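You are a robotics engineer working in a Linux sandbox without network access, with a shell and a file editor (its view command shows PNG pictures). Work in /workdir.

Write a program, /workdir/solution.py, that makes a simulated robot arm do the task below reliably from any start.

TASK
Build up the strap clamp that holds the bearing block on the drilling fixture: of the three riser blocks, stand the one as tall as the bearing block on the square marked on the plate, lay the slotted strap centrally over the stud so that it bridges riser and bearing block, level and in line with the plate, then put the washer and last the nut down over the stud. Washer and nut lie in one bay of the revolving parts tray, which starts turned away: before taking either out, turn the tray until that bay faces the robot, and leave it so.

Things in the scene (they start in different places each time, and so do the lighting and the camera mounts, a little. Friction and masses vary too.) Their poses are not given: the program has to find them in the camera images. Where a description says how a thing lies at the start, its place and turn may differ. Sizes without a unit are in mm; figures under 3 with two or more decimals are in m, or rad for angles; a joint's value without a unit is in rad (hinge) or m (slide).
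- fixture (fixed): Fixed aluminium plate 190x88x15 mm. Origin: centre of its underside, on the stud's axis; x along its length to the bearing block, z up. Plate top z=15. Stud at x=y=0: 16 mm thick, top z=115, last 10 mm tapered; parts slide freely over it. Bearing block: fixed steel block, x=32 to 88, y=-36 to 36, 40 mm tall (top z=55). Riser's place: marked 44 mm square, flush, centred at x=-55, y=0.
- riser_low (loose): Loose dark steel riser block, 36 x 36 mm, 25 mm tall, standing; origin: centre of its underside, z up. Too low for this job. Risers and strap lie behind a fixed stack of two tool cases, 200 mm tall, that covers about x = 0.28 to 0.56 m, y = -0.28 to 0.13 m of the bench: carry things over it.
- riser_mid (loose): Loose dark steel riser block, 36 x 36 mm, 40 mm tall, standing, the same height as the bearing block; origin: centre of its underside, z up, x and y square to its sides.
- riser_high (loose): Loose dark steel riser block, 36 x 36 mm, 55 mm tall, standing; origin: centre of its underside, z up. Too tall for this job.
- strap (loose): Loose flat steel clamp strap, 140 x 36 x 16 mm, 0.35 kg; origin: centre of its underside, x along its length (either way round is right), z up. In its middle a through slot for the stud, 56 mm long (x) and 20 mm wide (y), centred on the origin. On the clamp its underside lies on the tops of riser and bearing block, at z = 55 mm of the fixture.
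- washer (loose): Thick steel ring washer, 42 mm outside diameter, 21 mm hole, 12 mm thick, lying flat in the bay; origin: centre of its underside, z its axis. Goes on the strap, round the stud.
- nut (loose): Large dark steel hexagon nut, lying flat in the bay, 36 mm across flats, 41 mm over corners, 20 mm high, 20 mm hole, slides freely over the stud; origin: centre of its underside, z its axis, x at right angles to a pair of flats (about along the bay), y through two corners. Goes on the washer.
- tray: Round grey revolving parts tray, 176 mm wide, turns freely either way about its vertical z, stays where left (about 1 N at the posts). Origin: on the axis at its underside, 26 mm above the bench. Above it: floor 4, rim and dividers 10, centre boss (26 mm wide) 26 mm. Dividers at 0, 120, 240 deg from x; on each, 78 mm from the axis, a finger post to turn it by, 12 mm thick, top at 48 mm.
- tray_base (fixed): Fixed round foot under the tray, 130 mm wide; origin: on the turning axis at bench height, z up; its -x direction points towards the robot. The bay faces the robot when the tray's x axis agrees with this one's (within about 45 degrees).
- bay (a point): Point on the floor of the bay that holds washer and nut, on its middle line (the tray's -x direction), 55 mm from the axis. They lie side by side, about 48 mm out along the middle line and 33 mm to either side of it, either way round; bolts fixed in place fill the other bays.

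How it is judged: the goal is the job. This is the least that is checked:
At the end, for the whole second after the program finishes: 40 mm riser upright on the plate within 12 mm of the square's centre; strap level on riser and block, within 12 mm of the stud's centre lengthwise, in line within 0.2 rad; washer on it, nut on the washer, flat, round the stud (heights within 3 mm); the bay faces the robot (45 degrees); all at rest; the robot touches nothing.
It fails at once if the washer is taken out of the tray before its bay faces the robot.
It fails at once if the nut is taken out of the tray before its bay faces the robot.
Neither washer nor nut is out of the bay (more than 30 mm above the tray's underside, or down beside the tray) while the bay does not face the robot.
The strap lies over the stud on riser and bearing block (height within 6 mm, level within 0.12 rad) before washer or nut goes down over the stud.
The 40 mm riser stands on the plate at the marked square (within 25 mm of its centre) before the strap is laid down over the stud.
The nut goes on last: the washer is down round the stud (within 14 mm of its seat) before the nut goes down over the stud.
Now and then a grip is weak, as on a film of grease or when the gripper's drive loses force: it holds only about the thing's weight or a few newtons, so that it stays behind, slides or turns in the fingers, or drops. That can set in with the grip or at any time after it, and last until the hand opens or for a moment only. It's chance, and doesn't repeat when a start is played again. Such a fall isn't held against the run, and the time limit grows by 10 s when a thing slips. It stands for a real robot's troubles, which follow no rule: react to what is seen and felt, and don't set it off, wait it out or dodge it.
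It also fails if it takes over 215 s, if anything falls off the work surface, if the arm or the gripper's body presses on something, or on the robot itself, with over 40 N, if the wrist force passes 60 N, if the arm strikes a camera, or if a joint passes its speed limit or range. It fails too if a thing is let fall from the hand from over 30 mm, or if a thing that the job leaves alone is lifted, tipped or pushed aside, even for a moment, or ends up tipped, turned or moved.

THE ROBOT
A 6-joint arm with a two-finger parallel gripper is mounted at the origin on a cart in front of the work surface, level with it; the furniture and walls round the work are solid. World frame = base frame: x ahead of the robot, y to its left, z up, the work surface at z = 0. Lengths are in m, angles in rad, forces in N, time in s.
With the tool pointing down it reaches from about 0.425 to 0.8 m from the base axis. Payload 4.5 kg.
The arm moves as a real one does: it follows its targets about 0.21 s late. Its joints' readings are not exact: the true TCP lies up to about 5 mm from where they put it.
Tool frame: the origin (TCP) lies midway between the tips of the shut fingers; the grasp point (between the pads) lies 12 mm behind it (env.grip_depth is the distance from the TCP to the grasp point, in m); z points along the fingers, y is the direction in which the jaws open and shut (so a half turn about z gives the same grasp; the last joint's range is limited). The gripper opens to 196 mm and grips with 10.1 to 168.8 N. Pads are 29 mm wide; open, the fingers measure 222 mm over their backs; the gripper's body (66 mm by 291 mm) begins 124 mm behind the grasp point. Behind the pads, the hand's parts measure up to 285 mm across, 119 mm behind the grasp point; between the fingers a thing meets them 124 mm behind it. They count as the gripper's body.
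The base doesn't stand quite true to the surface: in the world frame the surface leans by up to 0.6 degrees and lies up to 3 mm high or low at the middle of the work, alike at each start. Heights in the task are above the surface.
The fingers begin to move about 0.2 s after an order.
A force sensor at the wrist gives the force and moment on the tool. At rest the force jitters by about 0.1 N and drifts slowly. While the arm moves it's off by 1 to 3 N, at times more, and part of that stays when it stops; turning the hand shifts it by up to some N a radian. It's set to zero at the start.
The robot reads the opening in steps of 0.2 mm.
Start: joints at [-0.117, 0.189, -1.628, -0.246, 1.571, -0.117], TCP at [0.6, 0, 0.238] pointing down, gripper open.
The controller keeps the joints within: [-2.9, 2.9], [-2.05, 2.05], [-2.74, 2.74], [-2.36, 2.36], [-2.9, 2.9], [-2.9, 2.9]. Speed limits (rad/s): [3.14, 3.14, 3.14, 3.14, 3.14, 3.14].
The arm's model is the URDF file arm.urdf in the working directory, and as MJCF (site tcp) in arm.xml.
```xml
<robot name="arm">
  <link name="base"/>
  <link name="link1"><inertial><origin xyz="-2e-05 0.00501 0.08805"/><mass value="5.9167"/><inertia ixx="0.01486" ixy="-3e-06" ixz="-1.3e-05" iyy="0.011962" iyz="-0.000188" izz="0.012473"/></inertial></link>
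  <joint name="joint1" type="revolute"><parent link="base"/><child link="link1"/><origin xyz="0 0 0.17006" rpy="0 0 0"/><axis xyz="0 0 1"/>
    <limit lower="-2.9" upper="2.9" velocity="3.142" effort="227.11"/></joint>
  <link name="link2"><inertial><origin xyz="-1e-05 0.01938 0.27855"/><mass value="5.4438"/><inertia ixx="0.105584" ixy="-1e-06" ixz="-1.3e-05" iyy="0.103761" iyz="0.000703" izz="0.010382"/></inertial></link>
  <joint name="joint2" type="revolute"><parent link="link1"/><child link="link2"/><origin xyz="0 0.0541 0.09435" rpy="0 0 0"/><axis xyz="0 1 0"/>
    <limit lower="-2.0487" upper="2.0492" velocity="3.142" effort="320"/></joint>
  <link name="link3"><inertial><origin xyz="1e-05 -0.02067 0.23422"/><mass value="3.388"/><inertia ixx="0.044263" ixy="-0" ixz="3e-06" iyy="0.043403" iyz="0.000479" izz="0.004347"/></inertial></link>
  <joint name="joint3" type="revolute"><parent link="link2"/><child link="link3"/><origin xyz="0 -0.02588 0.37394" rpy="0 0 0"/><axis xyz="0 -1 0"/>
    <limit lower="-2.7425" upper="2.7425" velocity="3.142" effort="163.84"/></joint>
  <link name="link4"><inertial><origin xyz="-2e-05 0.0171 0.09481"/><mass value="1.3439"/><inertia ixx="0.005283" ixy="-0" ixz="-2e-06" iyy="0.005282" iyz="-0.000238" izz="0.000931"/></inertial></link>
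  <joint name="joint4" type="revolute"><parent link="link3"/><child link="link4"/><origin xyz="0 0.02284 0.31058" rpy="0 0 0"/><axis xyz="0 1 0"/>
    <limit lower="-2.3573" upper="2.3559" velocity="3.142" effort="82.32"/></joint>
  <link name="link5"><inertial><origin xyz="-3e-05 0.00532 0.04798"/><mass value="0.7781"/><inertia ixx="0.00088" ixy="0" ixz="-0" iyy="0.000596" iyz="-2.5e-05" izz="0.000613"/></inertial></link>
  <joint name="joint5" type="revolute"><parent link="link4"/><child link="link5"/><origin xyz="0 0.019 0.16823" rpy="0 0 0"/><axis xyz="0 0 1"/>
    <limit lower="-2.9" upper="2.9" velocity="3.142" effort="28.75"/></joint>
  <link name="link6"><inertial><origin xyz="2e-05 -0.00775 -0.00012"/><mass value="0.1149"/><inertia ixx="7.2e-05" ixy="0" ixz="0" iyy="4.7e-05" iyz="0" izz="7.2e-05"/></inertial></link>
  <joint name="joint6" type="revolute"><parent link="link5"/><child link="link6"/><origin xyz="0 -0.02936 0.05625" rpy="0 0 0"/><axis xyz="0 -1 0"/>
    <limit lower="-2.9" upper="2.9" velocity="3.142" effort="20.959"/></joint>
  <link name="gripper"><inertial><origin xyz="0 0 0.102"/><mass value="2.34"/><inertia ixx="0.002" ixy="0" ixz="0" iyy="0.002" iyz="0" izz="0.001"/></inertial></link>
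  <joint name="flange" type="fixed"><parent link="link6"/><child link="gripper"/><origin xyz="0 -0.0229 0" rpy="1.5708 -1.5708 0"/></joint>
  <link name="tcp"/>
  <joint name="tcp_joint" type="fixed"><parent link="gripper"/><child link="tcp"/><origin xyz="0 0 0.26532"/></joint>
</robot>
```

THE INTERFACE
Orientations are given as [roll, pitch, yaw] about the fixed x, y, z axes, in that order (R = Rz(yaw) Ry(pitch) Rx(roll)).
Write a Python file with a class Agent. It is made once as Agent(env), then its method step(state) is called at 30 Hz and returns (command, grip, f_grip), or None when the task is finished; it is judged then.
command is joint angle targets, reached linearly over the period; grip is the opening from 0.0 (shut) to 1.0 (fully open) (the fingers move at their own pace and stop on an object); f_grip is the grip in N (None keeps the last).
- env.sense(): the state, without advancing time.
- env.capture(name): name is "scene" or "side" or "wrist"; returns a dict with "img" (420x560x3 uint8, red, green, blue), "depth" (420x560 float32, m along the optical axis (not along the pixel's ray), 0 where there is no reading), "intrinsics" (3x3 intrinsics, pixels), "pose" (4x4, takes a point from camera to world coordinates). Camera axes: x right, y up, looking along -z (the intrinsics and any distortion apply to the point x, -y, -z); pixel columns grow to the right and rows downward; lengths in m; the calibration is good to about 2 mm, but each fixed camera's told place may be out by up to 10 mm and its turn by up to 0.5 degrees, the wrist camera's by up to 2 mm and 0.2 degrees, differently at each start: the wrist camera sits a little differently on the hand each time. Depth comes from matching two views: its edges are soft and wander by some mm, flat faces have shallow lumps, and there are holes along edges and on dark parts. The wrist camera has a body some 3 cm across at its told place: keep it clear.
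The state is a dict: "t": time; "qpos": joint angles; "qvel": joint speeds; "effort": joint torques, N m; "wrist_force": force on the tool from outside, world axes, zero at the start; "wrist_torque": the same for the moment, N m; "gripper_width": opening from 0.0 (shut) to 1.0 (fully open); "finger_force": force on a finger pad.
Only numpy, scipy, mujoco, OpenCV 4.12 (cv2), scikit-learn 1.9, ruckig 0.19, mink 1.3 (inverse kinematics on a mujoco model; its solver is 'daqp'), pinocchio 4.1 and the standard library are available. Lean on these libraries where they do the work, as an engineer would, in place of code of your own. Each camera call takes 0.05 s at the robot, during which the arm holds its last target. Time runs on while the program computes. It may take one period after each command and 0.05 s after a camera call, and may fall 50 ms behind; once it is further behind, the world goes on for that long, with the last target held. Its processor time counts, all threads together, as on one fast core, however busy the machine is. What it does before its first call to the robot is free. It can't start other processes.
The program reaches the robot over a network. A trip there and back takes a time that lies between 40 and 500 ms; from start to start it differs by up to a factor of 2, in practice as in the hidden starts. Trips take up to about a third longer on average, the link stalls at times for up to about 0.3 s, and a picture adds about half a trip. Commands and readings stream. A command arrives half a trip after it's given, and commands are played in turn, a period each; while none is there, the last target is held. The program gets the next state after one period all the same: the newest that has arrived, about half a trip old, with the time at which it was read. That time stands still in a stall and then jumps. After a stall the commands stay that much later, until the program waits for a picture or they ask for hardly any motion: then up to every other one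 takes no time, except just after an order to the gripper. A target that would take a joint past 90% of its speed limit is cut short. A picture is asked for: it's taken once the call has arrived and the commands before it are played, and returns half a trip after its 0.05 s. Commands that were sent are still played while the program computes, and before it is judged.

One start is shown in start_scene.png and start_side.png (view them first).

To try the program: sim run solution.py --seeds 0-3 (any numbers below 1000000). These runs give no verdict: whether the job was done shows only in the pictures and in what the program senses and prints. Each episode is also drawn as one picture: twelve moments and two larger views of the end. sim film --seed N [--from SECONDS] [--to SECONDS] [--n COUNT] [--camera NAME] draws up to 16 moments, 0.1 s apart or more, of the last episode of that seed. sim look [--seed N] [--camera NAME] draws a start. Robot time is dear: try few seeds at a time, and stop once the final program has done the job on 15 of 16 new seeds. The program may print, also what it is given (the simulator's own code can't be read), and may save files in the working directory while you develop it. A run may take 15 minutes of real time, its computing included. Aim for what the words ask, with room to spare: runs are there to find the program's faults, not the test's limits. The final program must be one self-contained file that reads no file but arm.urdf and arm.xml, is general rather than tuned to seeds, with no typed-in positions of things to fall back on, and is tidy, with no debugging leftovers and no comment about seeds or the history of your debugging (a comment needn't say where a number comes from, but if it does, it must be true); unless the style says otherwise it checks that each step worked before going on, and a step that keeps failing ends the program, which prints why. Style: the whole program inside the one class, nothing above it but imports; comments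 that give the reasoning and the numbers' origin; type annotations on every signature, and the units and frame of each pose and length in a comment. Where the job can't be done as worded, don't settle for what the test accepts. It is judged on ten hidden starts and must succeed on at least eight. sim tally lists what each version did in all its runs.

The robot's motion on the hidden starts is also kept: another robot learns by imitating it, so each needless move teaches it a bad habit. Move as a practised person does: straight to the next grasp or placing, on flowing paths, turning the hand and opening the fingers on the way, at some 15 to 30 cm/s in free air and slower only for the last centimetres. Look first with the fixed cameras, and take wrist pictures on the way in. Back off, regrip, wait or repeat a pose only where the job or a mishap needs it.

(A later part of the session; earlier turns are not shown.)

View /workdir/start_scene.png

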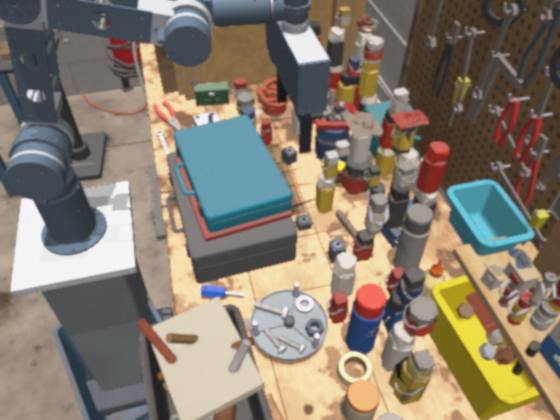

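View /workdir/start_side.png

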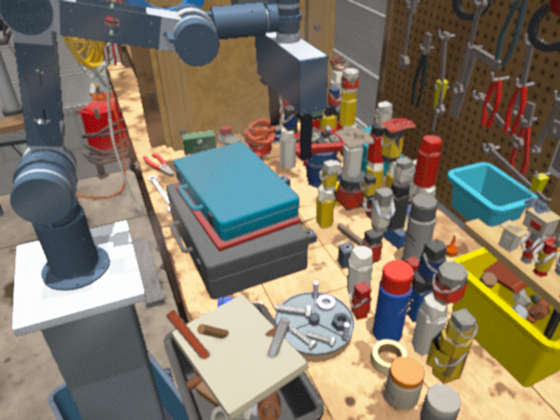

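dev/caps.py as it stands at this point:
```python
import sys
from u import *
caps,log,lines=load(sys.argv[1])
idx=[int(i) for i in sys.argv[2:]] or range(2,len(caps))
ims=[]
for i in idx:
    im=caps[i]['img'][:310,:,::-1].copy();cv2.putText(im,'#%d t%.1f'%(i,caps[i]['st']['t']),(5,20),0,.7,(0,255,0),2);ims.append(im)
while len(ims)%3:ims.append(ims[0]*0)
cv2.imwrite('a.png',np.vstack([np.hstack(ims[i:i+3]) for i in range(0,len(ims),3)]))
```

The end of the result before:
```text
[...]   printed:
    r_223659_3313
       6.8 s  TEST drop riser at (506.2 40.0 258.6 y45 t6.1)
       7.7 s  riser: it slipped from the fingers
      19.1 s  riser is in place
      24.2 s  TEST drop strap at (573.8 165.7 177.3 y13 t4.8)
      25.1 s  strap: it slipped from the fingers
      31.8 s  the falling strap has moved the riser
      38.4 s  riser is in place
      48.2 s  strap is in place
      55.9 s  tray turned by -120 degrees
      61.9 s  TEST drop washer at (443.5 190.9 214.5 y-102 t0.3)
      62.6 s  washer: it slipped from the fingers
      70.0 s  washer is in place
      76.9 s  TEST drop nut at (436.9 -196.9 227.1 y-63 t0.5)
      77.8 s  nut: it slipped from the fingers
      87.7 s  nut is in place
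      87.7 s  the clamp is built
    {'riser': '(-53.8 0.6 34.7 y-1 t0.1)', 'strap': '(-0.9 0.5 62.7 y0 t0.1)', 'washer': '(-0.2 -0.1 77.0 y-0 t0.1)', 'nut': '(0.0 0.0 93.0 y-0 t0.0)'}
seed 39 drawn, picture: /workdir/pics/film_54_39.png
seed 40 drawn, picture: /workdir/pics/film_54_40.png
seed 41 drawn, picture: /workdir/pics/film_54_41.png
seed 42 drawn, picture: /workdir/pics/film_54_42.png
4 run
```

```bash
cd /workdir; grep -v move data/r_*3314.txt | sed -n '8,50p'; grep -v move data/r_*3311.txt | sed -n '5,32p'; cat data/r_*3306.txt; cd dev; python caps.py 3306; cp a.png a1.png;  python caps.py 3314 5 6 7 8 9 10 11 12 13; cp a.png a2.png; python caps.py 3311 4 5 6 7 8 9;cp a.png a3.png; python -c "
import cv2,numpy as np;cv2.imwrite('a2.png',np.vstack([cv2.imread('a2.png'),cv2.imread('a3.png')]))"
```

View /workdir/dev/a1.png

View /workdir/dev/a2.png

```text
   6.7 #4 find riser (615.1 -272.8 19.5 y144 t0.5) 0.89
   6.7 grasp (615.1 -272.7 12.5 y-36 t0.5) open 48 False
  11.5 ** TEST drop riser at (453.5 150.5 238.8 y58 t0.1)
  12.1 ** riser: it slipped from the fingers
  12.1 grasp (427.3 221.0 15.1 y74 t0.1) open 48 False
  13.2 #5 find riser (309.2 222.5 19.9 y-6 t89.8) 0.98
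  13.2 grasp (308.9 222.1 17.4 y59 t10.2) open 48 False
  14.7 #6 find riser (308.9 221.4 19.3 y-2 t89.8) 0.87
  14.7 grasp (308.7 221.1 18.1 y57 t15.2) open 48 False
  16.7 ** riser cannot be seated as it is held: setting it down to regrip
  19.3 #7 find riser (440.2 -56.8 300.6 y-126 t75.4) 1.00
  19.3 hand (0.0 0.0 -1.3 y-180 t75.0) -> (0.1 0.0 -1.5 y-180 t75.0)
  22.7 grasp (460.3 -41.2 222.0 y90 t45.0) open 48 False
  24.3 #8 find riser (460.3 -35.0 217.1 y-54 t89.5) 0.93
  24.3 grasp (460.3 -29.9 222.3 y90 t44.5) open 48 False
  27.3 ** riser cannot be seated as it is held: setting it down to regrip
  28.7 #9 find riser (456.2 -62.4 288.3 y86 t43.9) 0.88
  28.7 hand (-0.0 0.0 7.3 y-180 t45.0) -> (2.8 -0.0 9.5 y0 t44.8)
  32.3 grasp (460.3 -36.0 212.1 y90 t0.0) open 48 False
  33.6 #10 find riser (461.6 -36.3 215.3 y-26 t89.8) 0.96
  33.6 grasp (461.5 -41.5 220.5 y88 t45.2) open 48 False
  36.4 ** riser cannot be seated as it is held: setting it down to regrip
  37.7 #11 find riser (457.2 -63.4 291.4 y87 t46.0) 0.98
  37.7 hand (0.0 0.0 7.4 y-0 t45.0) -> (2.1 -0.0 7.6 y-0 t45.2)
  41.1 grasp (460.3 -36.0 212.2 y90 t0.0) open 48 False
  42.5 #12 find riser (459.4 -35.3 217.2 y90 t0.5) 0.89
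  42.5 grasp (459.4 -32.0 220.5 y90 t44.7) open 48 False
  45.1 ** riser cannot be seated as it is held: setting it down to regrip
  46.5 #13 find riser (456.4 -68.9 292.8 y176 t46.2) 0.71
  46.5 hand (0.0 -0.0 4.7 y-0 t45.0) -> (-3.7 -0.0 5.1 y-90 t45.3)
  49.9 grasp (460.3 -36.0 212.1 y90 t0.0) open 48 False
  51.2 #14 find riser (459.2 -36.3 215.2 y-25 t89.8) 0.91
  51.2 grasp (459.3 -41.5 220.5 y90 t45.2) open 48 False
  53.9 ** riser cannot be seated as it is held: setting it down to regrip
  55.3 #15 find riser (456.0 -66.1 288.5 y86 t41.6) 0.78
  55.3 hand (0.0 -0.0 7.4 y0 t45.0) -> (-0.7 -0.0 10.4 y0 t40.7)
  58.6 grasp (460.3 -36.0 212.2 y90 t0.0) open 48 False
  60.0 #16 find riser (459.4 -35.8 217.3 y91 t0.5) 0.98
  60.0 grasp (459.5 -39.1 220.5 y90 t45.3) open 48 False
  62.6 ** riser cannot be seated as it is held: setting it down to regrip
  64.0 #17 find riser (456.1 -63.3 293.6 y84 t43.8) 0.91
  64.0 hand (0.0 0.0 4.6 y0 t45.0) -> (2.1 -0.0 5.0 y0 t45.0)
  67.5 grasp (460.3 -41.2 222.2 y90 t45.0) open 48 False
   3.1 grasp (601.6 -138.6 12.7 y12 t0.4) open 48 False
   8.4 #4 find riser (426.7 229.9 208.8 y75 t0.4) 0.95
   8.4 hand (0.0 0.0 -7.0 y0 t0.0) -> (0.2 0.0 -7.2 y0 t0.0)
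   8.4 #4 find fixture (449.0 309.6 0.6 y95 t0.2) 
   8.6 ** TEST drop riser at (427.7 231.0 200.2 y76 t0.0)
   9.5 ** riser: it slipped from the fingers
   9.5 grasp (441.1 242.2 30.1 y84 t0.2) open 48 False
  10.7 #5 find riser None 
  12.4 #6 find riser (534.5 158.4 19.7 y25 t0.4) 0.95
  12.4 grasp (534.0 158.2 14.0 y25 t5.3) open 48 False
  14.3 #7 find riser (533.3 159.1 20.8 y26 t0.4) 0.88
  14.3 grasp (532.8 158.9 15.0 y26 t5.4) open 48 False
  16.5 ** riser cannot be seated as it is held: setting it down to regrip
  18.9 #8 find riser (440.2 -40.9 304.5 y26 t4.5) 1.00
  18.9 hand (0.0 0.0 -5.7 y-0 t5.0) -> (0.4 0.0 -6.0 y-0 t5.0)
  21.9 grasp (461.2 -32.9 211.7 y30 t0.0) open 48 False
  22.7 #9 find riser (460.6 -32.3 217.1 y32 t0.4) 0.96
  22.7 grasp (460.5 -32.3 210.1 y32 t0.4) open 48 False
  24.9 ** riser cannot be seated as it is held: setting it down to regrip
  26.1 #10 find riser (438.2 -44.1 304.0 y26 t0.2) 0.95
  26.1 hand (0.0 -0.0 -7.0 y-0 t0.0) -> (0.2 -0.0 -7.0 y-0 t0.0)
  29.1 grasp (461.2 -32.9 211.7 y30 t0.0) open 48 False
  29.5 #11 find riser (460.4 -32.0 217.1 y30 t0.4) 0.98
  29.5 grasp (460.4 -32.0 210.1 y30 t0.4) open 48 False
  31.7 ** riser cannot be seated as it is held: setting it down to regrip
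  33.0 #12 find riser (439.6 -47.7 304.0 y27 t0.3) 0.98
  33.0 hand (0.0 0.0 -7.0 y0 t0.0) -> (0.0 0.0 -7.0 y0 t0.0)
  35.9 grasp (461.2 -32.9 211.7 y30 t0.0) open 48 False
   0.0 #2 find riser (597.3 60.3 20.8 y9 t0.5) 0.91
   0.0 #2 find strap (596.0 215.0 8.5 y-75 t0.5) 0.67
   0.0 grasp (597.8 60.4 15.1 y9 t4.8) open 48 False
   2.6   move 2.6s to (588.9 58.2 124.7 y9 t4.8) ok=True Fmax [1.6 2.2 2.9] w 61.6 ff 0.0
   2.8 #3 find riser (596.6 59.5 20.8 y6 t0.4) 0.98
   2.8 grasp (597.1 59.5 15.0 y6 t4.7) open 48 False
   4.2   move 1.3s to (597.1 59.5 15.0 y6 t4.7) ok=True Fmax [1.4 0.9 2.7] w 47.9 ff 0.0
   6.4 ** TEST drop riser at (487.7 161.5 235.4 y47 t2.0)
   7.1 ** riser: it slipped from the fingers
   7.1 grasp (433.7 215.5 14.4 y69 t4.8) open 48 False
   8.0   move 0.8s to (436.3 224.3 124.0 y69 t4.8) ok=True Fmax [2.2 1.5 2.5] w 47.9 ff 0.0
   8.2 #4 find riser (403.7 159.3 19.0 y-10 t89.6) 0.51
   8.2 grasp (403.8 159.0 17.8 y107 t14.8) open 52 False
   9.5   move 1.3s to (396.1 186.1 124.1 y107 t14.8) ok=True Fmax [1.6 1.3 1.5] w 52.0 ff 0.0
   9.8 #5 find riser (405.8 157.4 18.6 y-1 t89.9) 0.96
   9.8 grasp (405.9 157.1 17.4 y109 t14.9) open 48 False
  11.1   move 1.4s to (405.9 157.1 17.4 y109 t14.9) ok=True Fmax [1.5 1.1 2.6] w 47.9 ff 0.0
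  11.9 ** riser cannot be seated as it is held: setting it down to regrip
  14.1   move 2.2s to (467.9 -65.8 300.0 y101 t0.0) ok=True Fmax [3.2 3.1 4.6] w 35.8 ff 18.0
  14.4 #6 find riser (466.1 -63.0 300.9 y-80 t75.0) 0.98
  14.4 hand (0.0 -0.0 -1.3 y-180 t75.0) -> (0.0 -0.0 -1.6 y-180 t75.0)
  15.8   move 1.4s to (462.5 -36.7 215.4 y90 t15.0) ok=True Fmax [1.3 2.1 5. ] w 35.8 ff 18.0
  17.4   move 0.9s to (462.5 -8.3 321.7 y90 t15.0) ok=True Fmax [1.5 1.1 2.3] w 47.7 ff 0.0
  17.4 grasp (462.5 -41.5 222.1 y90 t45.0) open 48 False
  18.7   move 1.3s to (462.5 -119.2 299.9 y90 t45.0) ok=True Fmax [1.4 4.6 2.6] w 47.9 ff 0.0
  18.9 #7 find riser (462.5 -34.5 216.9 y-55 t89.5) 0.93
  18.9 grasp (462.4 -39.8 222.1 y89 t45.5) open 48 False
  20.4   move 1.4s to (462.4 -39.8 222.1 y89 t45.5) ok=True Fmax [1.4 2.3 2.3] w 47.9 ff 0.0
  21.2 ** riser cannot be seated as it is held: setting it down to regrip
  22.3   move 1.1s to (460.1 -66.2 300.0 y86 t0.0) ok=True Fmax [1.4 3.2 4.2] w 35.8 ff 18.0
  22.6 #8 find riser (459.7 -66.2 291.7 y85 t46.1) 1.00
  22.6 hand (-0.0 -0.0 7.4 y-0 t45.0) -> (-0.2 -0.0 7.4 y-0 t45.0)
  24.5   move 1.9s to (462.5 -30.9 224.1 y90 t45.0) ok=True Fmax [1.9 3.4 4.9] w 35.8 ff 18.0
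  26.1   move 0.9s to (462.5 46.9 301.8 y90 t45.0) ok=True Fmax [1.3 2.4 1.9] w 47.7 ff 0.0
  26.1 grasp (462.5 -36.3 212.0 y90 t0.0) open 48 False
  27.1   move 1.1s to (462.5 -36.3 322.0 y90 t0.0) ok=True Fmax [1.  3.7 1.7] w 47.9 ff 0.0
  27.4 #9 find riser (462.0 -35.4 217.3 y90 t0.5) 0.96
  27.4 grasp (462.0 -35.4 210.3 y90 t0.5) open 48 False
  28.8   move 1.4s to (462.0 -35.4 210.3 y90 t0.5) ok=True Fmax [1.1 1.6 3.5] w 47.9 ff 0.0
  32.2   move 2.6s to (341.6 -306.2 200.0 y-74 t0.0) ok=True Fmax [1.4 2.6 4.4] w 35.8 ff 18.0
  32.5 #10 find riser (345.4 -302.3 210.4 y-72 t0.2) 1.00
  32.5 hand (0.0 0.0 -7.0 y-0 t0.0) -> (-0.1 0.0 -7.0 y-0 t0.0)
  32.5 #10 find fixture None 
  34.2   move 1.7s to (521.6 -180.2 300.0 y-19 t0.0) ok=True Fmax [2.3 2.9 4.1] w 35.8 ff 18.0
  34.5 #11 find riser (520.6 -179.5 306.7 y-20 t0.4) 1.00
  34.5 hand (-0.1 0.0 -7.0 y-0 t0.0) -> (-0.1 0.0 -7.1 y-0 t0.0)
  34.5 #11 find fixture None 
  36.6   move 2.1s to (424.7 117.9 240.0 y47 t0.0) ok=True Fmax [1.5 2.5 3.2] w 35.8 ff 18.0
  36.9 #12 find riser (423.7 117.6 247.9 y47 t0.5) 1.00
  36.9 hand (-0.1 0.0 -7.1 y-0 t0.0) -> (-0.2 0.0 -7.1 y-0 t0.0)
  36.9 #12 find fixture None 
  41.6   move 4.7s to (-0.0 -760.0 200.0 y-90 t0.0) ok=True Fmax [2.3 3.3 3.5] w 35.8 ff 18.0
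  41.9 #13 find riser (-1.4 -757.5 208.5 y-90 t0.1) 0.98
  41.9 hand (-0.2 0.0 -7.1 y-0 t0.0) -> (-0.2 0.0 -7.1 y-0 t0.0)
  41.9 #13 find fixture None 
  42.4   move 0.5s to (-0.0 -760.0 200.0 y-90 t0.0) ok=True Fmax [0.5 1.6 2.5] w 35.8 ff 18.0
  42.7 #14 find riser (-2.7 -760.0 207.8 y-89 t0.1) 0.98
  42.7 hand (-0.2 0.0 -7.1 y-0 t0.0) -> (-0.1 0.0 -7.1 y-0 t0.0)
  42.7 #14 find fixture None 
  43.1   move 0.4s to (-0.0 -760.0 200.0 y-90 t0.0) ok=True Fmax [0.4 0.9 2.2] w 35.8 ff 18.0
  43.4 #15 find riser (1.8 -759.7 207.2 y-89 t0.3) 1.00
  43.4 hand (-0.1 0.0 -7.1 y-0 t0.0) -> (-0.1 0.0 -7.1 y-0 t0.0)
  43.4 #15 find fixture None 
  43.9   move 0.5s to (-0.0 -760.0 200.0 y-90 t0.0) ok=True Fmax [0.3 0.9 2.1] w 35.8 ff 18.0
  44.1 #16 find riser (-2.6 -759.9 207.2 y-90 t0.2) 0.98
  44.1 hand (-0.1 0.0 -7.1 y-0 t0.0) -> (-0.1 0.0 -7.1 y-0 t0.0)
  44.1 #16 find fixture None 
  44.6   move 0.5s to (-0.0 -760.0 200.0 y-90 t0.0) ok=True Fmax [0.1 0.9 2.4] w 35.8 ff 18.0
  44.9 #17 find riser (2.2 -759.8 207.2 y-90 t0.5) 0.98
  44.9 hand (-0.1 0.0 -7.1 y-0 t0.0) -> (-0.1 0.0 -7.0 y-0 t0.0)
  44.9 #17 find fixture None 
  44.9 ** giving up: the fixture is nowhere to be seen
```

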